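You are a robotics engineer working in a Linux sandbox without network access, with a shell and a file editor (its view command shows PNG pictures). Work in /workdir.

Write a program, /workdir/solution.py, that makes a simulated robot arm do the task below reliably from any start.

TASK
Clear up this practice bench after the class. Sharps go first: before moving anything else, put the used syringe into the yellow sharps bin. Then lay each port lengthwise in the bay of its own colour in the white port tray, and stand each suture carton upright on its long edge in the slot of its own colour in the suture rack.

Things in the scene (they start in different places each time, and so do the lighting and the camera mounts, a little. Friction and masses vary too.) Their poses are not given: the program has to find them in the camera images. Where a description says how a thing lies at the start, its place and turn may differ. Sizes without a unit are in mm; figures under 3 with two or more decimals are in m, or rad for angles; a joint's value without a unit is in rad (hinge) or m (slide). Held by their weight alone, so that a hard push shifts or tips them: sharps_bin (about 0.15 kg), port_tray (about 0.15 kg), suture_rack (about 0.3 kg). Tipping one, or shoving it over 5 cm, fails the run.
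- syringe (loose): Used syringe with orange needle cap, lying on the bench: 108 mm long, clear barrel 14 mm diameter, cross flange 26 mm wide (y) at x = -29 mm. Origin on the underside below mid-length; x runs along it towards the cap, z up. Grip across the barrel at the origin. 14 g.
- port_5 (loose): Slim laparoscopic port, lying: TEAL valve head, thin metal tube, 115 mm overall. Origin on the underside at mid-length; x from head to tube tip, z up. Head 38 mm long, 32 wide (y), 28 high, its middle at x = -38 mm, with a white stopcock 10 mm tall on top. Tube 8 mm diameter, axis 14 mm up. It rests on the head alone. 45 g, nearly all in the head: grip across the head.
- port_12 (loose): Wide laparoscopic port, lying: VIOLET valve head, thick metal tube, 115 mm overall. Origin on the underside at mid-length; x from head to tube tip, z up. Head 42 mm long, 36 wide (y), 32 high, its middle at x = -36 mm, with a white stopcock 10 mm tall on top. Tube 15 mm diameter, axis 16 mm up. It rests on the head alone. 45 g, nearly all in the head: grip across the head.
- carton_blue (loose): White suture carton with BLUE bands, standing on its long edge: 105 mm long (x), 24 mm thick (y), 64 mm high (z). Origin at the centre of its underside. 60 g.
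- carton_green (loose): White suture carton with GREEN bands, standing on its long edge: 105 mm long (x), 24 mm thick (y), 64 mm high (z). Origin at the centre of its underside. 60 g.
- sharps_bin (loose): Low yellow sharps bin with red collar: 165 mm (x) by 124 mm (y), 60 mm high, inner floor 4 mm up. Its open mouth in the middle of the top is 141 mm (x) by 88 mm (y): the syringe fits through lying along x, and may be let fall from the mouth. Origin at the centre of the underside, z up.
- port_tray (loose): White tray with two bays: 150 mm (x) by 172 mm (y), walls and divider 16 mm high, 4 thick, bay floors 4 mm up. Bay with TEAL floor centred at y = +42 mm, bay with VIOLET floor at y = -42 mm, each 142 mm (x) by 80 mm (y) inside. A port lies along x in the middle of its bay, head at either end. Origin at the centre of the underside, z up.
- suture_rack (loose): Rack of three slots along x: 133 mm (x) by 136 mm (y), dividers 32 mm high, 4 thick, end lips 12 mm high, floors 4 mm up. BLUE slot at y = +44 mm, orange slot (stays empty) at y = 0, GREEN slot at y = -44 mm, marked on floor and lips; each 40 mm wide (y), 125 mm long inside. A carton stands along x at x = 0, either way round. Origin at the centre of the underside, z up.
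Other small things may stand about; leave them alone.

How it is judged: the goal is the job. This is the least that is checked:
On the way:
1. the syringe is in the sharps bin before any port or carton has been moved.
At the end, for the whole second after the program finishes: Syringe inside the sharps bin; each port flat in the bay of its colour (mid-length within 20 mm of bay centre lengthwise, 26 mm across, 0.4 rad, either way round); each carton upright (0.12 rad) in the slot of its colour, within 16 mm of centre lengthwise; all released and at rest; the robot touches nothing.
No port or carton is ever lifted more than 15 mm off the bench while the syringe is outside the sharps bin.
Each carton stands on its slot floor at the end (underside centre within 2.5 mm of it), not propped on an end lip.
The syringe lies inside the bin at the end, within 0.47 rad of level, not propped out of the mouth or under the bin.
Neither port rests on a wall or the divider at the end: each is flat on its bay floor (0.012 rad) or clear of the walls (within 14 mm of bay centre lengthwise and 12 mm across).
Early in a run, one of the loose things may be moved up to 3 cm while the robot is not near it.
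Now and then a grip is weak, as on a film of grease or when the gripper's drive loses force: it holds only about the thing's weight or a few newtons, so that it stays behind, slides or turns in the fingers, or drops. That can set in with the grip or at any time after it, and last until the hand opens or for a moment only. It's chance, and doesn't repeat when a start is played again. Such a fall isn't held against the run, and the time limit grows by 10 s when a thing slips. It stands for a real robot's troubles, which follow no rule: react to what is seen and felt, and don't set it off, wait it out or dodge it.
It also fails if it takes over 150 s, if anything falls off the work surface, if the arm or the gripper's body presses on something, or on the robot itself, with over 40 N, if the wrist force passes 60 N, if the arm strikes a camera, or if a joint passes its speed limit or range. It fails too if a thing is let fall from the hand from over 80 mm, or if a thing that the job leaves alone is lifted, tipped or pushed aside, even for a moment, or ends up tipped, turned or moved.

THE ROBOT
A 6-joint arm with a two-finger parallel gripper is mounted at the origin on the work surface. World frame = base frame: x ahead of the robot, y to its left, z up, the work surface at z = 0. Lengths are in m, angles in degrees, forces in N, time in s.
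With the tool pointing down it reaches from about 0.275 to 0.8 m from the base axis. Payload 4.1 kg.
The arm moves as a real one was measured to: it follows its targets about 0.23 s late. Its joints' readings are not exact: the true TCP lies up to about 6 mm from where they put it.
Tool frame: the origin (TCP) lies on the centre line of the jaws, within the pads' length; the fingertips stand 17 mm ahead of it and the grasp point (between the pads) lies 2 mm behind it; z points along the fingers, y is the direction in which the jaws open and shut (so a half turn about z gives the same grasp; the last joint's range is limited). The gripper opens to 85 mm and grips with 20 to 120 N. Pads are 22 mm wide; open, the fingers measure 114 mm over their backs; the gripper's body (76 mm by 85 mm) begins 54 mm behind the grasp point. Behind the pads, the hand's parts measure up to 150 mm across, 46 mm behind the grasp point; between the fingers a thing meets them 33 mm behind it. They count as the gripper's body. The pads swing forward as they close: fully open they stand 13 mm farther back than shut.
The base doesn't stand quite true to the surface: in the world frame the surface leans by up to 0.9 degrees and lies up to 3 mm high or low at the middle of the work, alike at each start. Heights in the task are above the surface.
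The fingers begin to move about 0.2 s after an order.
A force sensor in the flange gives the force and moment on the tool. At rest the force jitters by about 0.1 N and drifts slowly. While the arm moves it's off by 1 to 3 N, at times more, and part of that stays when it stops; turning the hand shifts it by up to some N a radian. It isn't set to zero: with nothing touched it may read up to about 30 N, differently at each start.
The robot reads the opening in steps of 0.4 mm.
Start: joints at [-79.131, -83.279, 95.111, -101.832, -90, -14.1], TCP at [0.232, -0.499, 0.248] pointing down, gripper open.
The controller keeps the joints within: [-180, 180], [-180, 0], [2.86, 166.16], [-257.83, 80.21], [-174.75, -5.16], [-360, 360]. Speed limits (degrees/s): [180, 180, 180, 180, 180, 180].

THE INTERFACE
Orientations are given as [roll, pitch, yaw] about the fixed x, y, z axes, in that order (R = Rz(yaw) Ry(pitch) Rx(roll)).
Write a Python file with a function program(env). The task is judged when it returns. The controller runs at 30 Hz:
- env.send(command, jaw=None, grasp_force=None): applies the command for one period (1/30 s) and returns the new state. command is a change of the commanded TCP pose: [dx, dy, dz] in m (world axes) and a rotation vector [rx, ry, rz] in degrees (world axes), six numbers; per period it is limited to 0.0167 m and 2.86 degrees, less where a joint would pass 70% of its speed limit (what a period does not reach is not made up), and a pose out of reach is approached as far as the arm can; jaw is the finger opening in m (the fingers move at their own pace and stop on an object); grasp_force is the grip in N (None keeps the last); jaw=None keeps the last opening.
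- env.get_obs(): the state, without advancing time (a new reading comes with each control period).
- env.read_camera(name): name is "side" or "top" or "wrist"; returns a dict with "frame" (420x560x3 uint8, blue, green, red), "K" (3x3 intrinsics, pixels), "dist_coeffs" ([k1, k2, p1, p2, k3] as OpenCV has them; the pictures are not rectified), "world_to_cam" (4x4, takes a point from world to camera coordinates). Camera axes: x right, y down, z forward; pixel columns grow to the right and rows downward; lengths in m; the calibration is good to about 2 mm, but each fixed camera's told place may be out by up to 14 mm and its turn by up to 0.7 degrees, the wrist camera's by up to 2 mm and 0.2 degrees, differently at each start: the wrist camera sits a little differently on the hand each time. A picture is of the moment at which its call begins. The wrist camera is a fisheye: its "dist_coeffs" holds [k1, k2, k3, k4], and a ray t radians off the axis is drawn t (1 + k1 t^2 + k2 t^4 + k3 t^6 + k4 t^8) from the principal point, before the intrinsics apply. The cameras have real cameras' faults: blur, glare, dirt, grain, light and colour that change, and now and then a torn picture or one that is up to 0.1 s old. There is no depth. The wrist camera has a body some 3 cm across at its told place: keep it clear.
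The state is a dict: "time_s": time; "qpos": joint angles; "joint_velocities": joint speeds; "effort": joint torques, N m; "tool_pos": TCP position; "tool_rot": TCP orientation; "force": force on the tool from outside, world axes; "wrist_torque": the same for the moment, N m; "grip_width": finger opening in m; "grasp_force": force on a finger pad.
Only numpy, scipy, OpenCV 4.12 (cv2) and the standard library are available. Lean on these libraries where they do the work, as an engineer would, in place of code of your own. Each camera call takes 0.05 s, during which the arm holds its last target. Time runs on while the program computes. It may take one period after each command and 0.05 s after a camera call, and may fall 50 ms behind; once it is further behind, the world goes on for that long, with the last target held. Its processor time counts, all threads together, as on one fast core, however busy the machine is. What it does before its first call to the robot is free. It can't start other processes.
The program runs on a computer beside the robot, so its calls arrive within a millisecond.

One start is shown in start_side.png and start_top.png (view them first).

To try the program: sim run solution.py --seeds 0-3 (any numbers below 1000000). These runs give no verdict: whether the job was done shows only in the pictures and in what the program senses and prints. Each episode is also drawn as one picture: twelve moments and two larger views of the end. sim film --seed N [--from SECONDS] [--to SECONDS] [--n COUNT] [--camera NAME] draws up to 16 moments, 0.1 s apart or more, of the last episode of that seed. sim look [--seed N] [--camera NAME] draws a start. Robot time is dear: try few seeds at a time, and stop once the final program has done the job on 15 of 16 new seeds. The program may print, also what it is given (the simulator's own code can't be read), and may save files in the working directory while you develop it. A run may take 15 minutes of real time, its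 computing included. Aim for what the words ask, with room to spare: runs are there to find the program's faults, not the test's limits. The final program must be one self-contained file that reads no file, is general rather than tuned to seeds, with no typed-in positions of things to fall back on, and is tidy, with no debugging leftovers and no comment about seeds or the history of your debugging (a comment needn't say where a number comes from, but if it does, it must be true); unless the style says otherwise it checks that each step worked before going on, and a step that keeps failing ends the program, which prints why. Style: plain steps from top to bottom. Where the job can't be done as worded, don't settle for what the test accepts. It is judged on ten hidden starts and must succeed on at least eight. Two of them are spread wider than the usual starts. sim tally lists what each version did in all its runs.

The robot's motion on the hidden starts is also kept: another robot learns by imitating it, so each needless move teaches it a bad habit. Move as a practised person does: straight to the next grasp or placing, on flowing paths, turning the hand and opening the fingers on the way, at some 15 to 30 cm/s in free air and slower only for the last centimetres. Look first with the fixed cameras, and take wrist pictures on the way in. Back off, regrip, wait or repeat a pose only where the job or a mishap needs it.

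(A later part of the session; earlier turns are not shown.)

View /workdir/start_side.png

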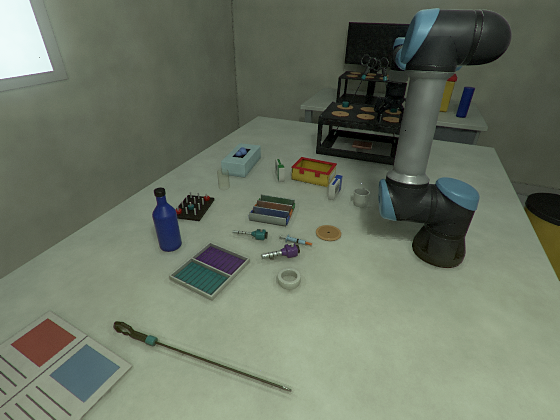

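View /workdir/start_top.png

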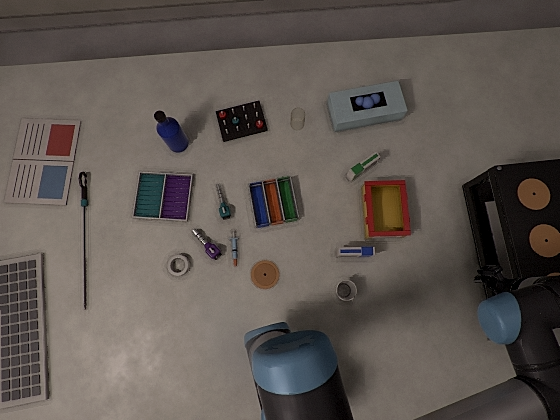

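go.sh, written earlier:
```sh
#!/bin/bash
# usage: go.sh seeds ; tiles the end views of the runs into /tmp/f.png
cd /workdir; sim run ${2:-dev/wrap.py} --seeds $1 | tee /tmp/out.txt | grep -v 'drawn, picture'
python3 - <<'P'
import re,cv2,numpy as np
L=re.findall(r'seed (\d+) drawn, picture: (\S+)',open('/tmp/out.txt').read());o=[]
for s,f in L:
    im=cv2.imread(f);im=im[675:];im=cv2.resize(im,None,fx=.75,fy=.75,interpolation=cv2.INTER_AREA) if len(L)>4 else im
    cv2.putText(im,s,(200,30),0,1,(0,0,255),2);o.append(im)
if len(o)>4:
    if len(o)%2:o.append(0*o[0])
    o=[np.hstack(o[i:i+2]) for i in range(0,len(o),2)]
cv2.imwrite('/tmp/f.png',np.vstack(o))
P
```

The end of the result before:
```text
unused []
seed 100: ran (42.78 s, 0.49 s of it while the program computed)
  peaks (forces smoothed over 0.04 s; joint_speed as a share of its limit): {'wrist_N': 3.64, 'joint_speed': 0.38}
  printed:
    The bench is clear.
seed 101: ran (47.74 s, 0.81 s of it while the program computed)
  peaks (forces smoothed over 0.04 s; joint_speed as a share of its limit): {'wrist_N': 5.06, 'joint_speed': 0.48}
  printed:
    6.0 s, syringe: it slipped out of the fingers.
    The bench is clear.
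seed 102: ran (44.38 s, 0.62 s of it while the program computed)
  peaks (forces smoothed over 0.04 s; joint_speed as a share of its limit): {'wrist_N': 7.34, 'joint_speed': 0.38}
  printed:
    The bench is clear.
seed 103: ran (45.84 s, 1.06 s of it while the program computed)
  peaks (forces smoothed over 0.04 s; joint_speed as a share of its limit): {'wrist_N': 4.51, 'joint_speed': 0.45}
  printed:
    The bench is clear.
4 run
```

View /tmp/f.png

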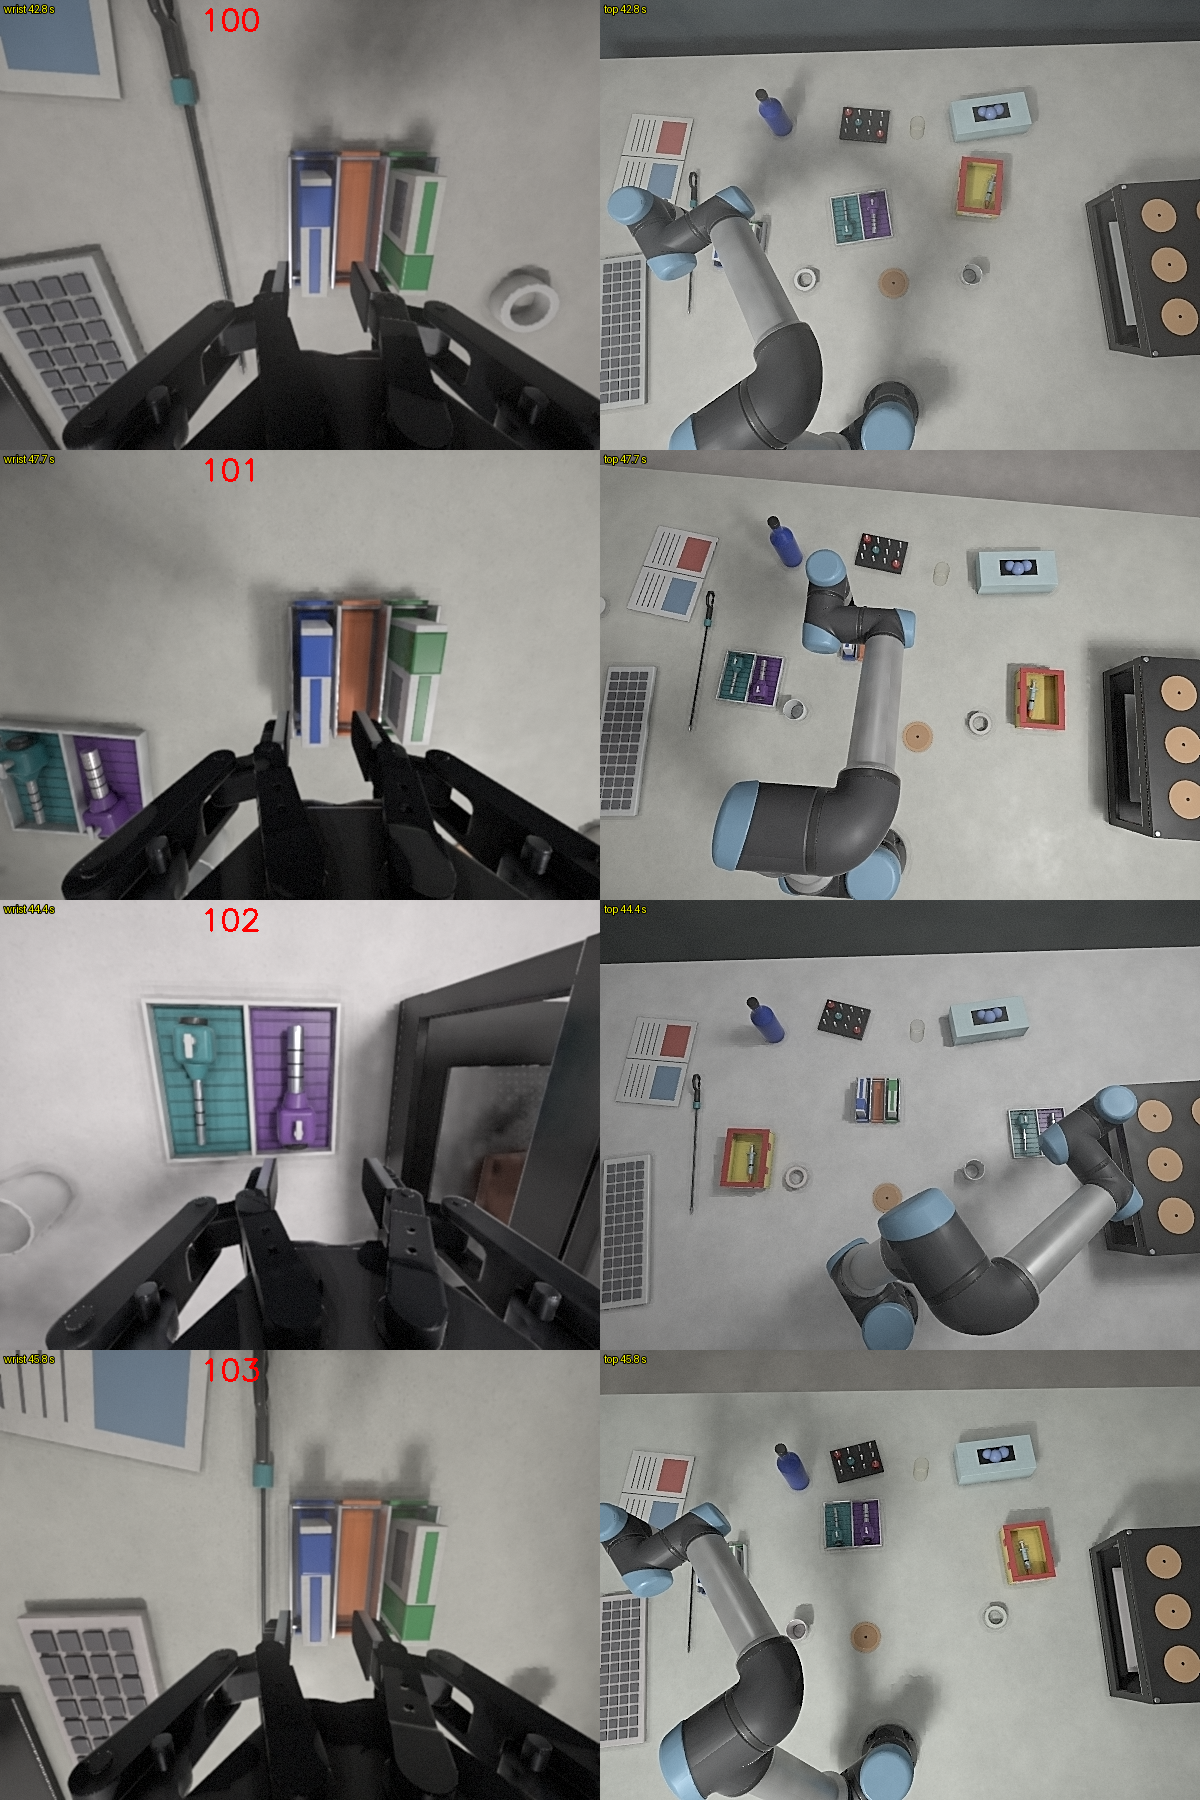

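```bash
cd /workdir && python3 - <<'E'
import pickle,glob,cv2,numpy as np
F=sorted(glob.glob('dev/data/start_*'))
o=[np.hstack([cv2.resize(pickle.load(open(f,'rb'))[c]['frame'],None,fx=1.5,fy=1.5) for c in('top','side')]) for f in F[:2]]
cv2.imwrite('/tmp/a.png',np.vstack(o))
E
```

View /tmp/a.png

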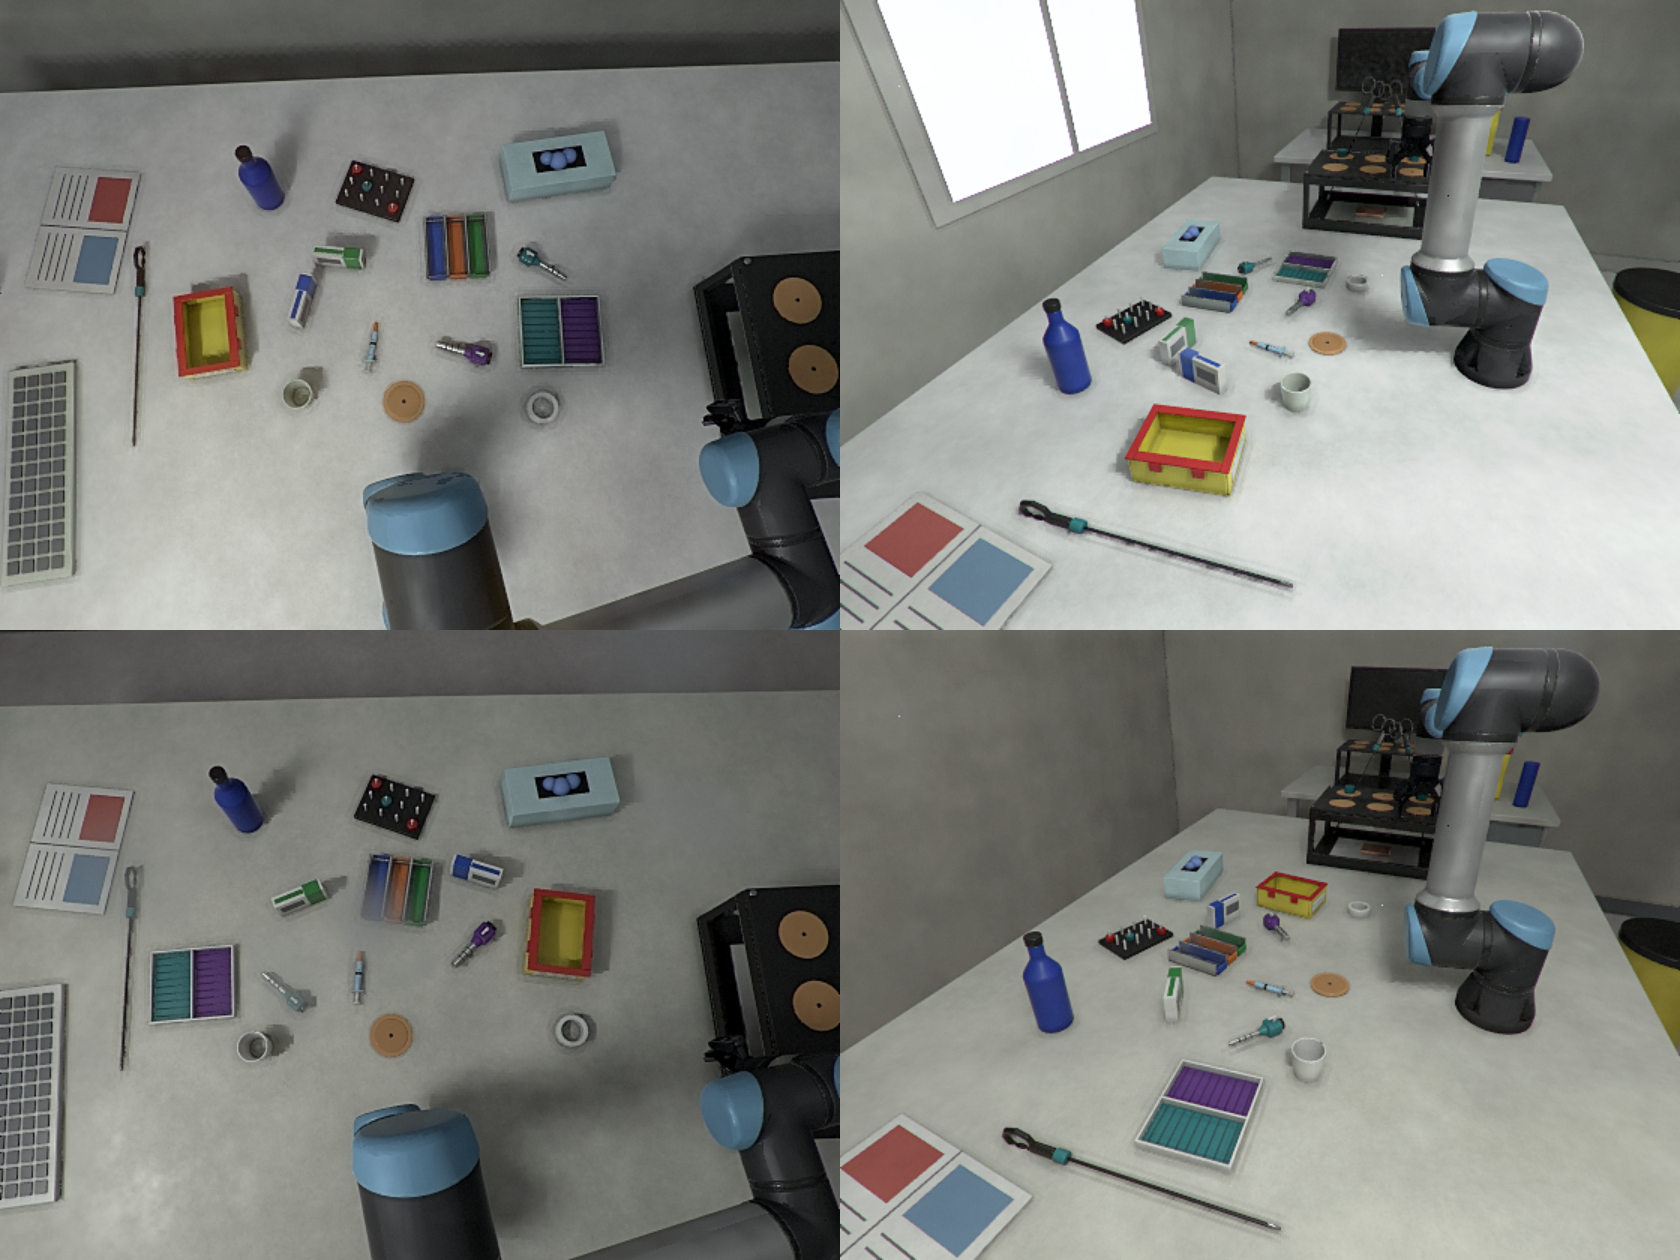

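```bash
cd /workdir && python3 - <<'E'
import pickle,glob,cv2,numpy as np
np.set_printoptions(precision=0,suppress=True)
F=sorted(glob.glob('dev/data/start_*'))
def ray(d,p):
    u=cv2.undistortPoints(np.array([[p]],float)/1.5,np.array(d['K']),np.array(d['dist_coeffs'])).ravel();T=np.linalg.inv(d['world_to_cam']);r=T[:3,:3]@np.r_[u,1];return T[:3,3],r/np.linalg.norm(r)
def tri(d,a,b):
    R=[ray(d['top'],a),ray(d['side'],b)];A=sum(np.eye(3)-np.outer(r,r) for o,r in R);return np.linalg.solve(A,sum((np.eye(3)-np.outer(r,r))@o for o,r in R))*1e3
def gnd(d,a):
    o,r=ray(d['top'],a);return (o-r*o[2]/r[2])*1e3
d=pickle.load(open(F[0],'rb'));print('top corner',tri(d,(738,256),(465,174)),'foot',gnd(d,(694,286)),gnd(d,(706,400)),'glove',tri(d,(504,165),(322,245)))
d=pickle.load(open(F[1],'rb'));print('top corner',tri(d,(745,257),(469,180)),'foot',gnd(d,(697,286)),gnd(d,(707,400)))
PP=pickle.load(open('dev/data/poses.pkl','rb'))
for n in PP[0]:
    P=np.array([PP[k][n][:2,3] for k in range(24)])*1e3;print(getattr(n,'name',n),P.min(0),P.max(0))
E
```

```text
top corner [ 554. -582.  198.] foot [ 559. -590.    0.] [ 315. -578.    0.] glove [ 841. -184.   82.]
top corner [ 581. -632.  163.] foot [ 578. -616.    0.] [ 337. -603.    0.]
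bin [ 430. -482.] [702. 433.]
tray [ 435. -479.] [699. 447.]
rack [ 459. -400.] [723. 479.]
blue [ 365. -292.] [694. 274.]
green [ 394. -225.] [643. 276.]
violet [ 380. -263.] [659. 268.]
teal [ 366. -264.] [687. 329.]
syringe [ 391. -289.] [612. 242.]
```

```bash
cd /workdir && dev/go.sh 104-107 solution.py
```

View /tmp/f.png

```text
seed 104: ran (42.45 s, 0.63 s of it while the program computed)
  peaks (forces smoothed over 0.04 s; joint_speed as a share of its limit): {'wrist_N': 4.58, 'joint_speed': 0.45}
  printed:
    The bench is clear.
seed 105: ran (39.94 s, 0.66 s of it while the program computed)
  peaks (forces smoothed over 0.04 s; joint_speed as a share of its limit): {'wrist_N': 4.2, 'joint_speed': 0.46}
  printed:
    The bench is clear.
seed 106: ran (43.68 s, 0.41 s of it while the program computed)
  peaks (forces smoothed over 0.04 s; joint_speed as a share of its limit): {'wrist_N': 4.62, 'joint_speed': 0.36}
  printed:
    The bench is clear.
seed 107: ran (41.81 s, 0.66 s of it while the program computed)
  peaks (forces smoothed over 0.04 s; joint_speed as a share of its limit): {'wrist_N': 4.78, 'joint_speed': 0.37}
  printed:
    The bench is clear.
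4 run
```

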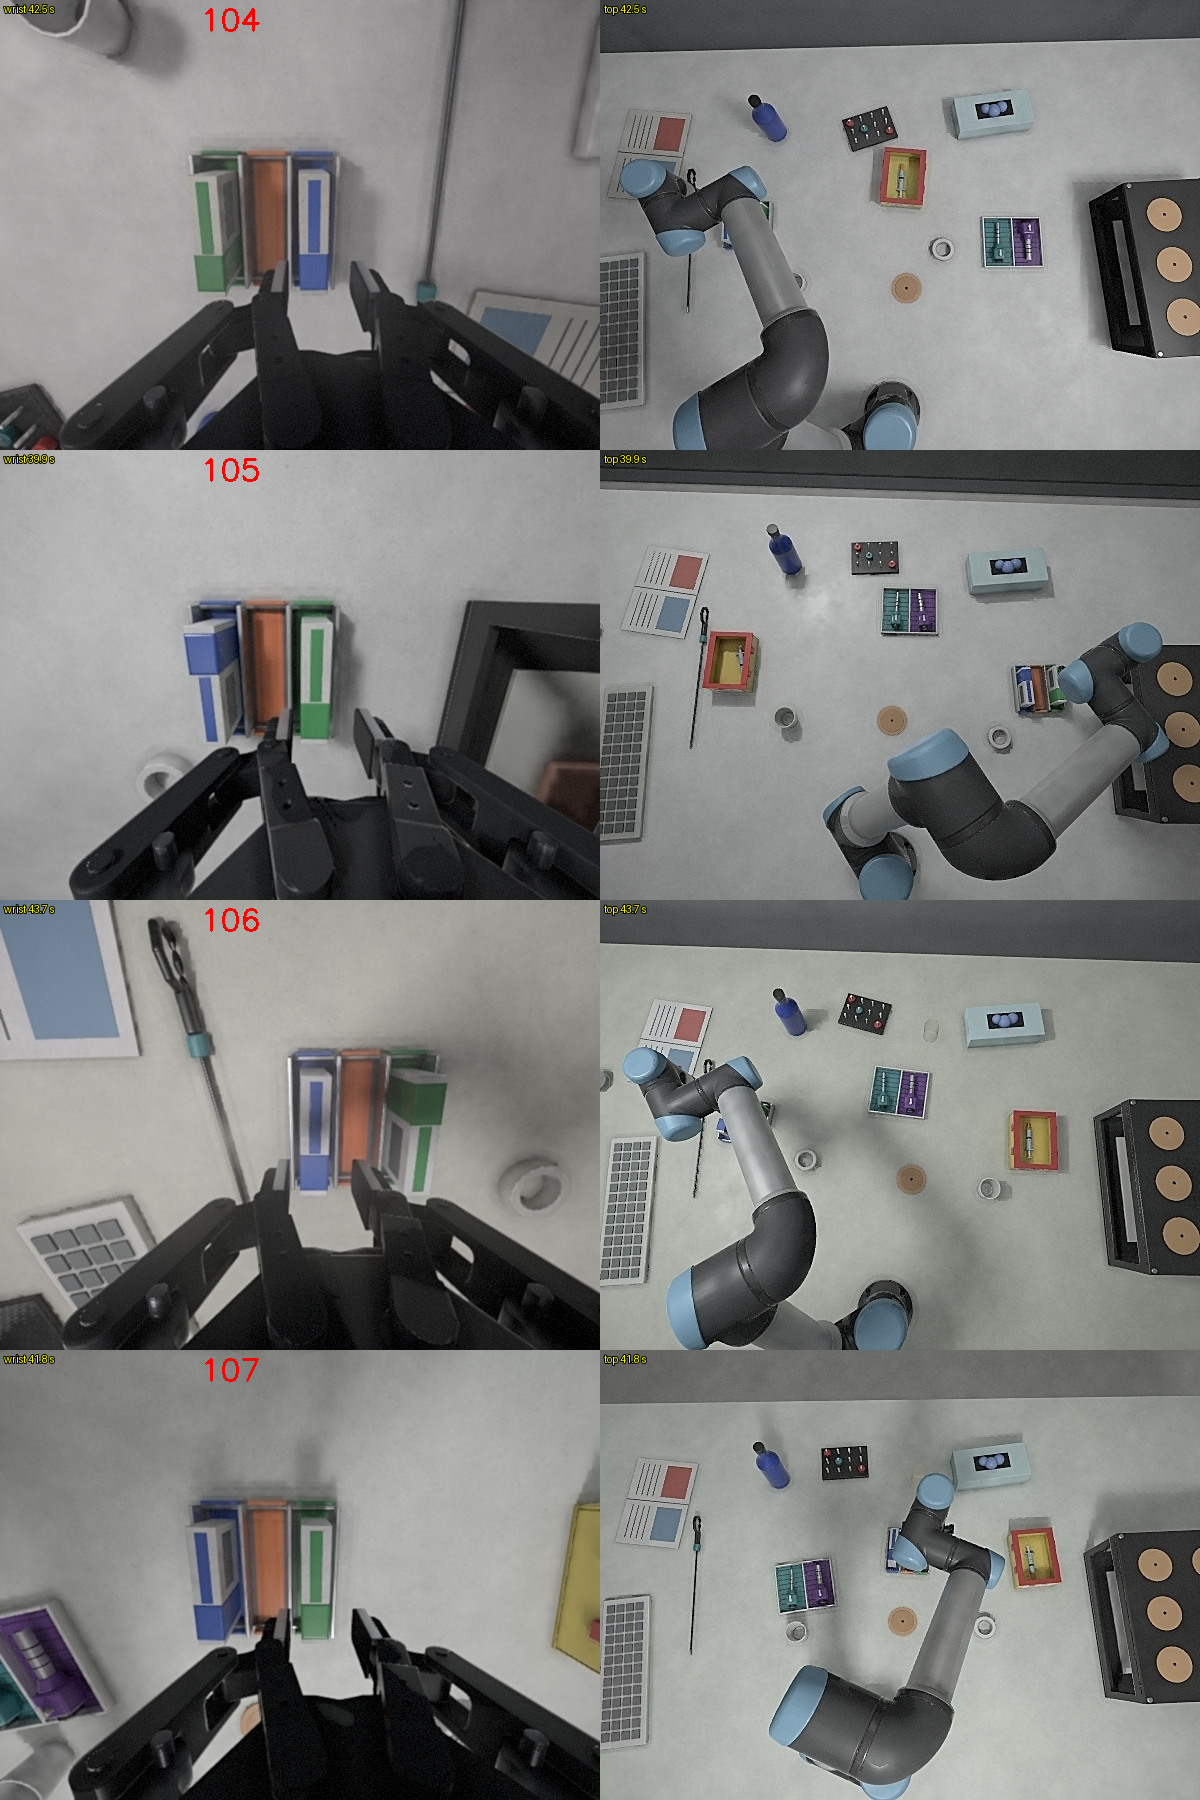

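```bash
cd /workdir && dev/go.sh 108-111 solution.py
```

View /tmp/f.png

```text
seed 108: ran (47.37 s, 0.43 s of it while the program computed)
  peaks (forces smoothed over 0.04 s; joint_speed as a share of its limit): {'wrist_N': 4.66, 'joint_speed': 0.46}
  printed:
    The bench is clear.
seed 109: ran (53.63 s, 0.84 s of it while the program computed)
  peaks (forces smoothed over 0.04 s; joint_speed as a share of its limit): {'wrist_N': 5.05, 'joint_speed': 0.43}
  printed:
    46.3 s, green carton: it slipped out of the fingers.
    The bench is clear.
seed 110: ran (46.05 s, 0.7 s of it while the program computed)
  peaks (forces smoothed over 0.04 s; joint_speed as a share of its limit): {'wrist_N': 7.26, 'joint_speed': 0.36}
  printed:
    29.3 s, blue carton: it slipped out of the fingers.
    The bench is clear.
seed 111: ran (40.6 s, 0.47 s of it while the program computed)
  peaks (forces smoothed over 0.04 s; joint_speed as a share of its limit): {'wrist_N': 4.8, 'joint_speed': 0.42}
  printed:
    The bench is clear.
4 run
```

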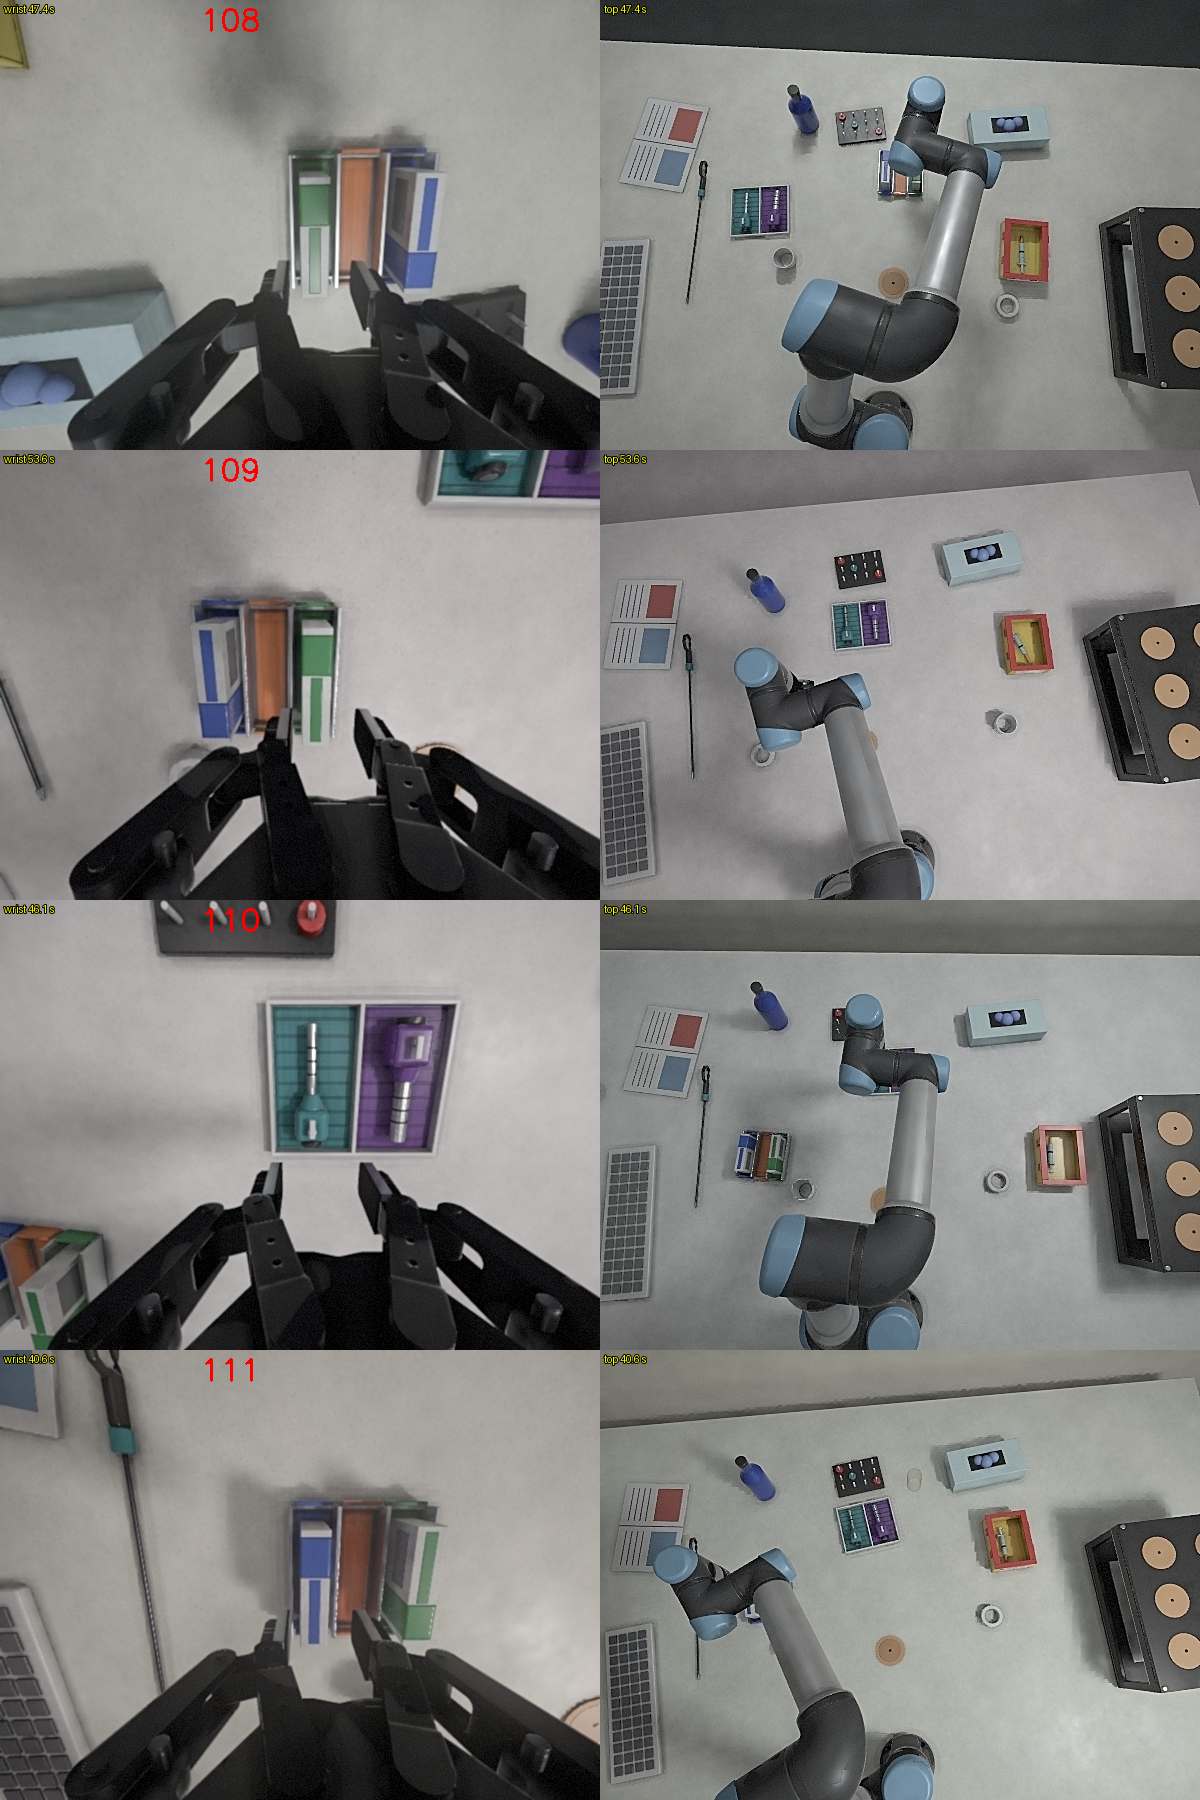

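```bash
cd /workdir && dev/go.sh 112-115 solution.py
```

View /tmp/f.png

```text
seed 112: ran (48.7 s, 0.57 s of it while the program computed)
  peaks (forces smoothed over 0.04 s; joint_speed as a share of its limit): {'wrist_N': 7.91, 'joint_speed': 0.3}
  printed:
    40.0 s, green carton: it slipped out of the fingers.
    The bench is clear.
seed 113: ran (41.64 s, 0.42 s of it while the program computed)
  peaks (forces smoothed over 0.04 s; joint_speed as a share of its limit): {'wrist_N': 4.75, 'joint_speed': 0.48}
  printed:
    The bench is clear.
seed 114: ran (46.17 s, 0.78 s of it while the program computed)
  peaks (forces smoothed over 0.04 s; joint_speed as a share of its limit): {'wrist_N': 6.86, 'joint_speed': 0.41}
  printed:
    36.3 s, green carton: it slipped out of the fingers.
    The bench is clear.
seed 115: ran (44.44 s, 1.04 s of it while the program computed)
  peaks (forces smoothed over 0.04 s; joint_speed as a share of its limit): {'wrist_N': 4.78, 'joint_speed': 0.43}
  printed:
    The bench is clear.
4 run
```

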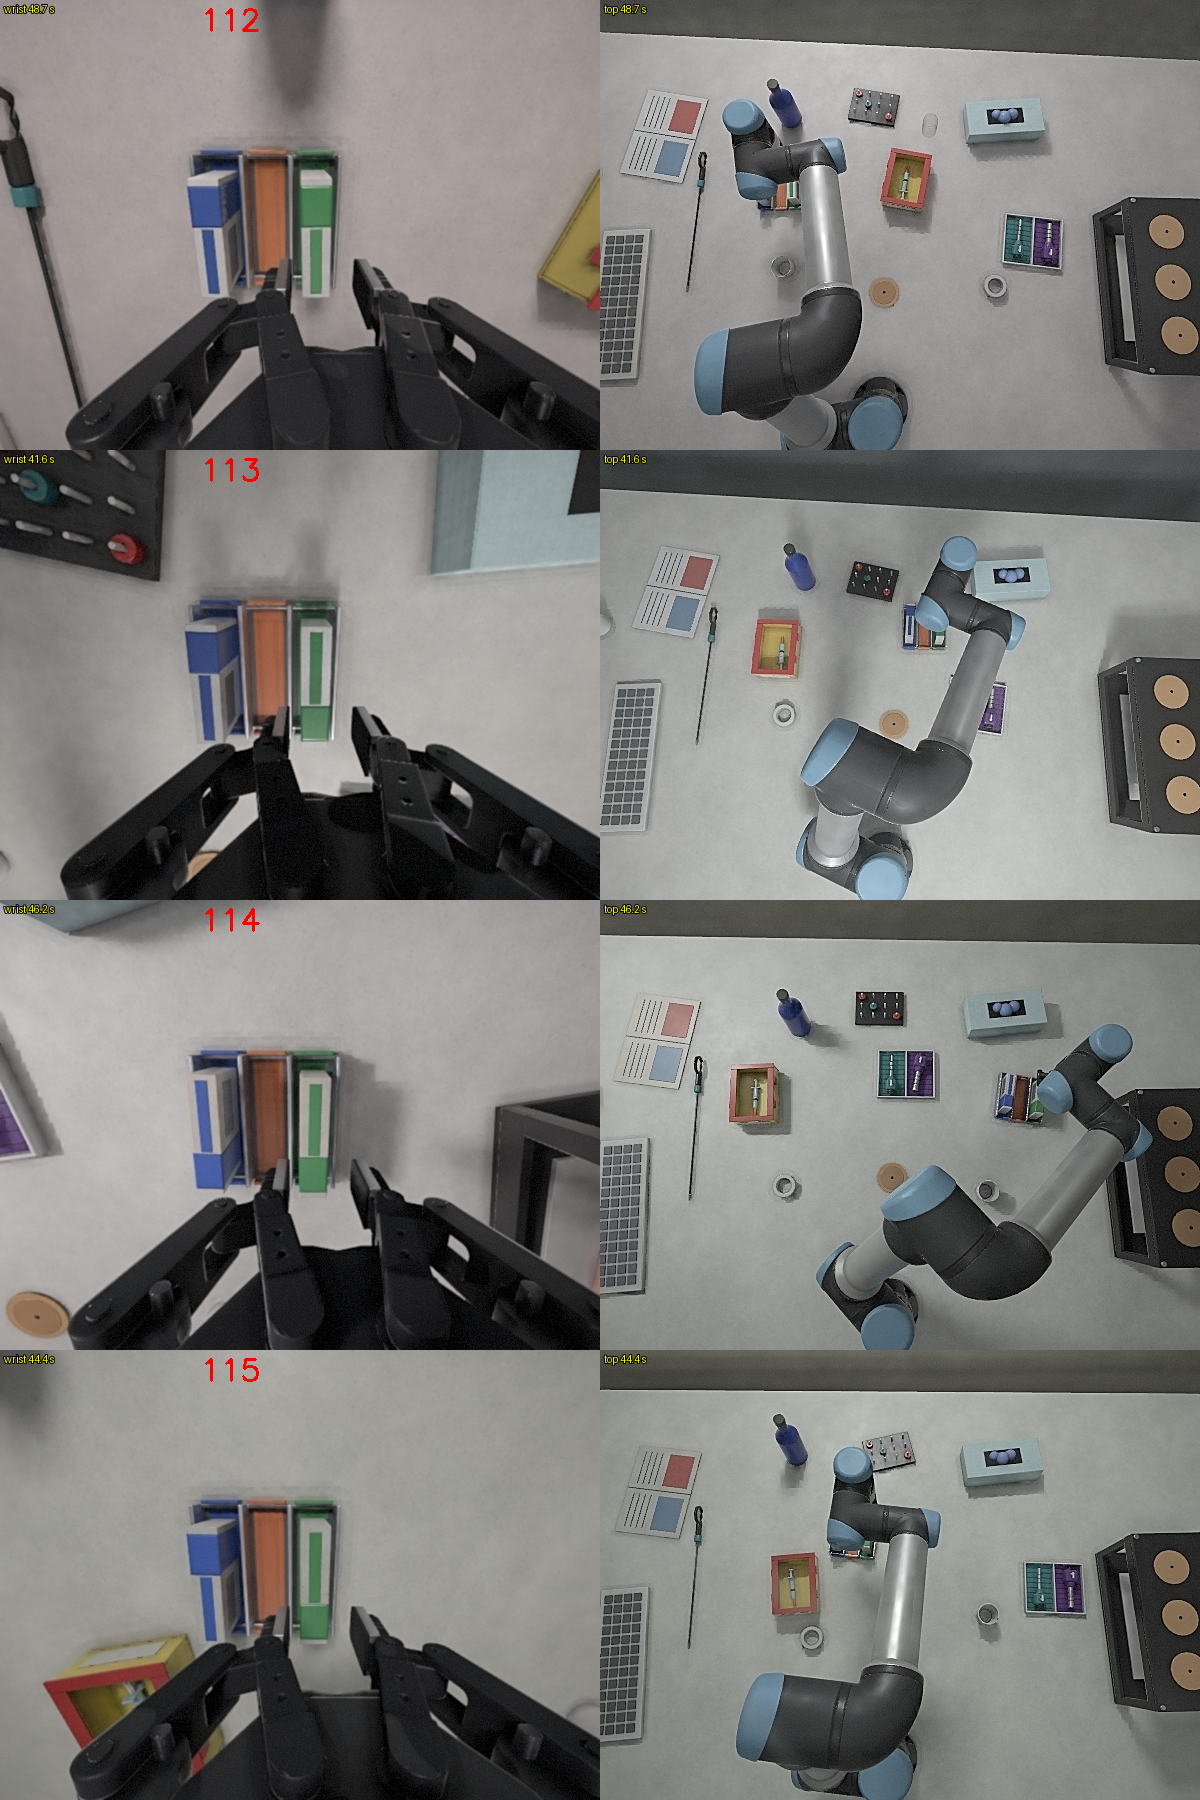

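```bash
cd /workdir && sim film --seed 113 --from 10 --to 30 --n 8 --camera top; for s in $(seq 100 115); do sim film --seed $s --n 2 --camera side | tail -1; done > /tmp/films.txt; head -3 /tmp/films.txt; python3 - <<'E'
import cv2,numpy as np
o=[]
for l in open('/tmp/films.txt'):
    im=cv2.imread(l.split()[-1]);o.append(im);
print(o[0].shape)
E
sim tally | tail -40
```

```text
picture: /workdir/pics/part_8_113.png
picture: /workdir/pics/part_9_100.png
picture: /workdir/pics/part_10_101.png
picture: /workdir/pics/part_11_102.png
(450, 1200, 3)
version 1, dev/probe0.py: 24 runs, on seeds 0-23; peak wrist force 0 N, highest fall 0 mm, largest shift of a thing to be left alone 0 mm
version 2, dev/probe1.py: 1 runs, on seeds 1; peak wrist force 1 N, highest fall 0 mm, largest shift of a thing to be left alone 0 mm
version 3, dev/probe2.py: 2 runs, on seeds 1-2; peak wrist force 53 N, highest fall 0 mm, largest shift of a thing to be left alone 0 mm
version 4, dev/probe3.py: 1 runs, on seeds 1; peak wrist force 0 N, highest fall 0 mm, largest shift of a thing to be left alone 0 mm
version 5, dev/wrap.py: 1 runs, on seeds 1; peak wrist force 10 N, highest fall 15 mm, largest shift of a thing to be left alone 0 mm
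version 6, dev/wrap.py: 1 runs, on seeds 1; peak wrist force 13 N, highest fall 86 mm, largest shift of a thing to be left alone 0 mm
version 7, dev/wrap.py: 7 runs, on seeds 1-6; peak wrist force 38 N, highest fall 21 mm, largest shift of a thing to be left alone 0 mm
version 8, dev/wrap.py: 4 runs, on seeds 7-8; peak wrist force 53 N, highest fall 57 mm, largest shift of a thing to be left alone 0 mm
version 9, dev/wrap.py: 6 runs, on seeds 7-11; peak wrist force 61 N, highest fall 58 mm, largest shift of a thing to be left alone 0 mm
version 10, dev/wrap.py: 16 runs, on seeds 9-14; peak wrist force 64 N, highest fall 53 mm, largest shift of a thing to be left alone 9 mm
version 11, solution.py as it stands: 16 runs, on seeds 100-115; peak wrist force 8 N, highest fall 25 mm, largest shift of a thing to be left alone 0 mm
```

View /workdir/pics/part_8_113.png

```bash
cd /workdir && grep -n -i -E 'seed|debug|open\(|pickle|TODO' solution.py; grep -n 'print(' solution.py; grep -n '#' solution.py | grep -v -- '-----' | cut -c1-170; wc -l solution.py
```

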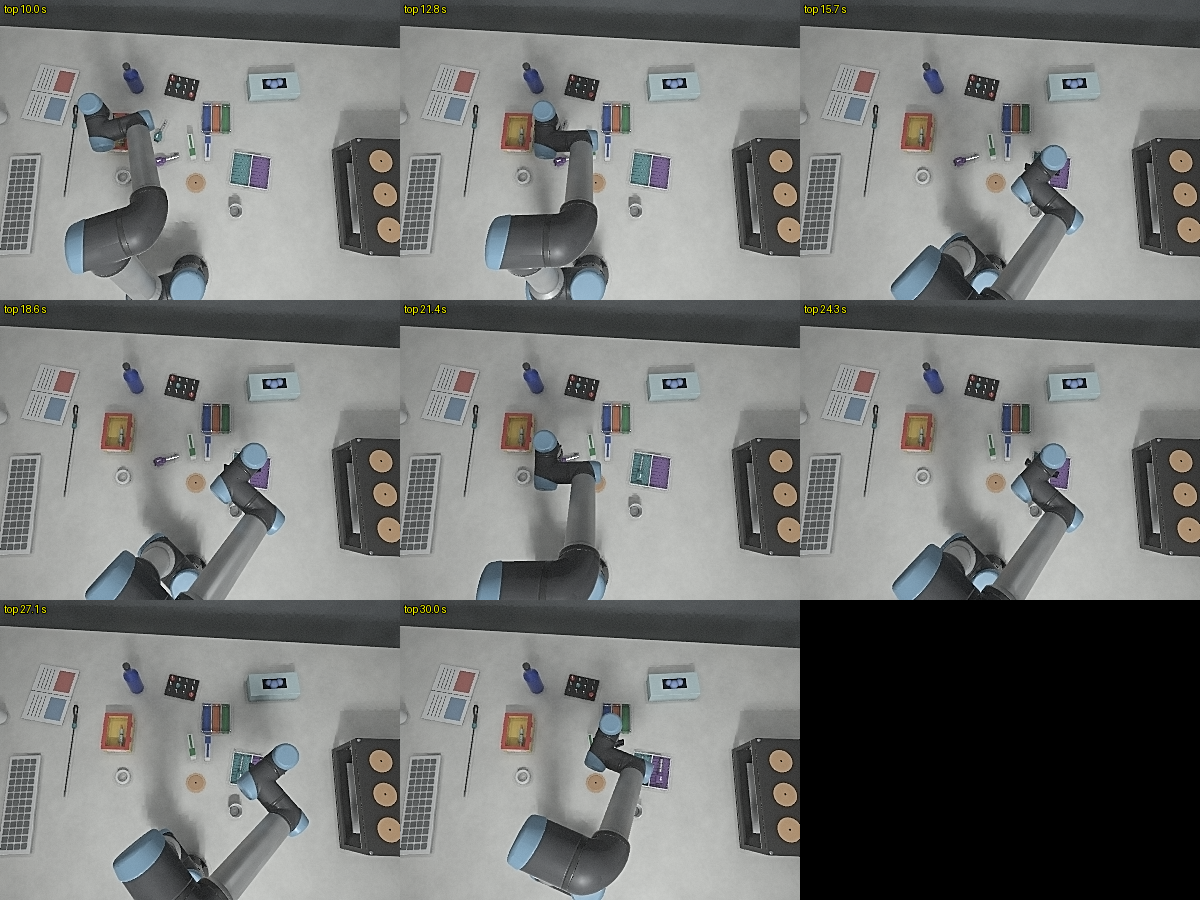

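```text
1303:            print(f"{arm.state['time_s']:.1f} s, {item.name}: {mishap}.")
1329:        print("The bench is clear.")
1331:        print(f"Stopped: {mishap}.")
20:SPEED, RISE_SPEED, ENTRY_SPEED = 0.29, 0.22, 0.075  # peak speeds, m/s
21:TURN_RATE = 64          # degrees/s
22:RAMP = 0.42             # time to reach peak speed, s
23:LOOK_HEIGHT = 0.15      # TCP height of the empty hand between things
24:CARRY_HEIGHT = 0.09     # under a carried thing
25:ENTRY = 0.04            # the slow last part of a descent
26:FLOOR = 0.004           # height of the containers' floors
27:DROP = 0.0015           # a thing is let go this far above its floor
28:SPARE, NARROW = 0.018, 0.009  # how much wider than a thing the fingers come down on it: as a rule, and at least
29:RELEASE = 0.013         # how far the fingers open to let go
30:TURNING_HEIGHT = 0.19   # TCP height for looking for a lost thing and for turning it
35:ROOM = 0.008            # wanted between the hand and other things
36:FAINT, SEEN, SURE = 0.45, 0.55, 0.68  # least correlations: for want of better, as a rule, and for a surprise
100:WRIST_CAMERA = np.array([0.0725, -0.013, -0.1255])  # in the tool frame
136:BENCH = (128, 128, 128)  # colours are blue, green, red, relative to the bench
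140:GLITTER = (255,)  # a fourth colour value: the part is full of edges, whether it looks dark or bright
143:# A convex body, or a flat marking that is seen only from the side it faces. Higher layers are painted later.
164:    cell = 2.5 * MM         # resolution at which it is compared with pictures
165:    least_shown = 0.18      # share of its contrast that must be in view
181:        self.last_fit = None        # latest wrist fit, waiting for a second one to agree
182:        self.heading = np.zeros(2)  # which way it points, summed over the wrist pictures
202:# Where an item belongs: container, y in it, floor colour, release height, and tolerances along, across and in turn.
206:# A place where the pads can take an item: x on it, its width and top there, how far below that top the fingertips
207:# reach, how far the hand may lean, and the price of this choice.
209:DRAG = 5  # the price of a handle that serves only to draw the item out of a tight place
221:        self.in_hand = None         # its pose in the tool frame while it is held
239:LEANING = [(roll, 0, 0) for roll in (35, -35, 50, -50)]  # a carton against a divider, on the floor or on an end lip
321:# Red against green, blue against yellow, and brightness.
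324:# `score` is the correlation of model and picture; `merit` also counts how much of the picture is explained.
476:    # The gain is the sum of (picture - empty)^2 - (picture - model)^2 over the item, written out as a convolution.
587:# Indices into (x, y, z, roll, pitch, yaw).
659:            self.goal[2] = max(self.goal[2], self.state["tool_pos"][2])  # The lagging arm must not run on into it.
715:        self.clutter = np.empty((0, 3))     # outlines of the things to leave alone
716:        self.surveyed = {}                  # where the fixed cameras saw each thing
754:        return np.vstack([points, (0, 0, 0)])  # with the arm's own foot, so that there is always one
804:        if container:  # It fell in and has just been found there.
870:        fits = [fit for fit in fits if fit.score > SURE or not on_end(fit.pose)]  # Few things land on end.
893:# The hand's pose in the frame of the place it is bound for, its opening, and the price of this choice.
1091:    if not touching():  # The controller has left part of a command out.
1170:            strict = item in bench.ports and arm.hand()[2, 2] < -0.99  # On its side a port is only 6 mm wider.
1332 solution.py
```

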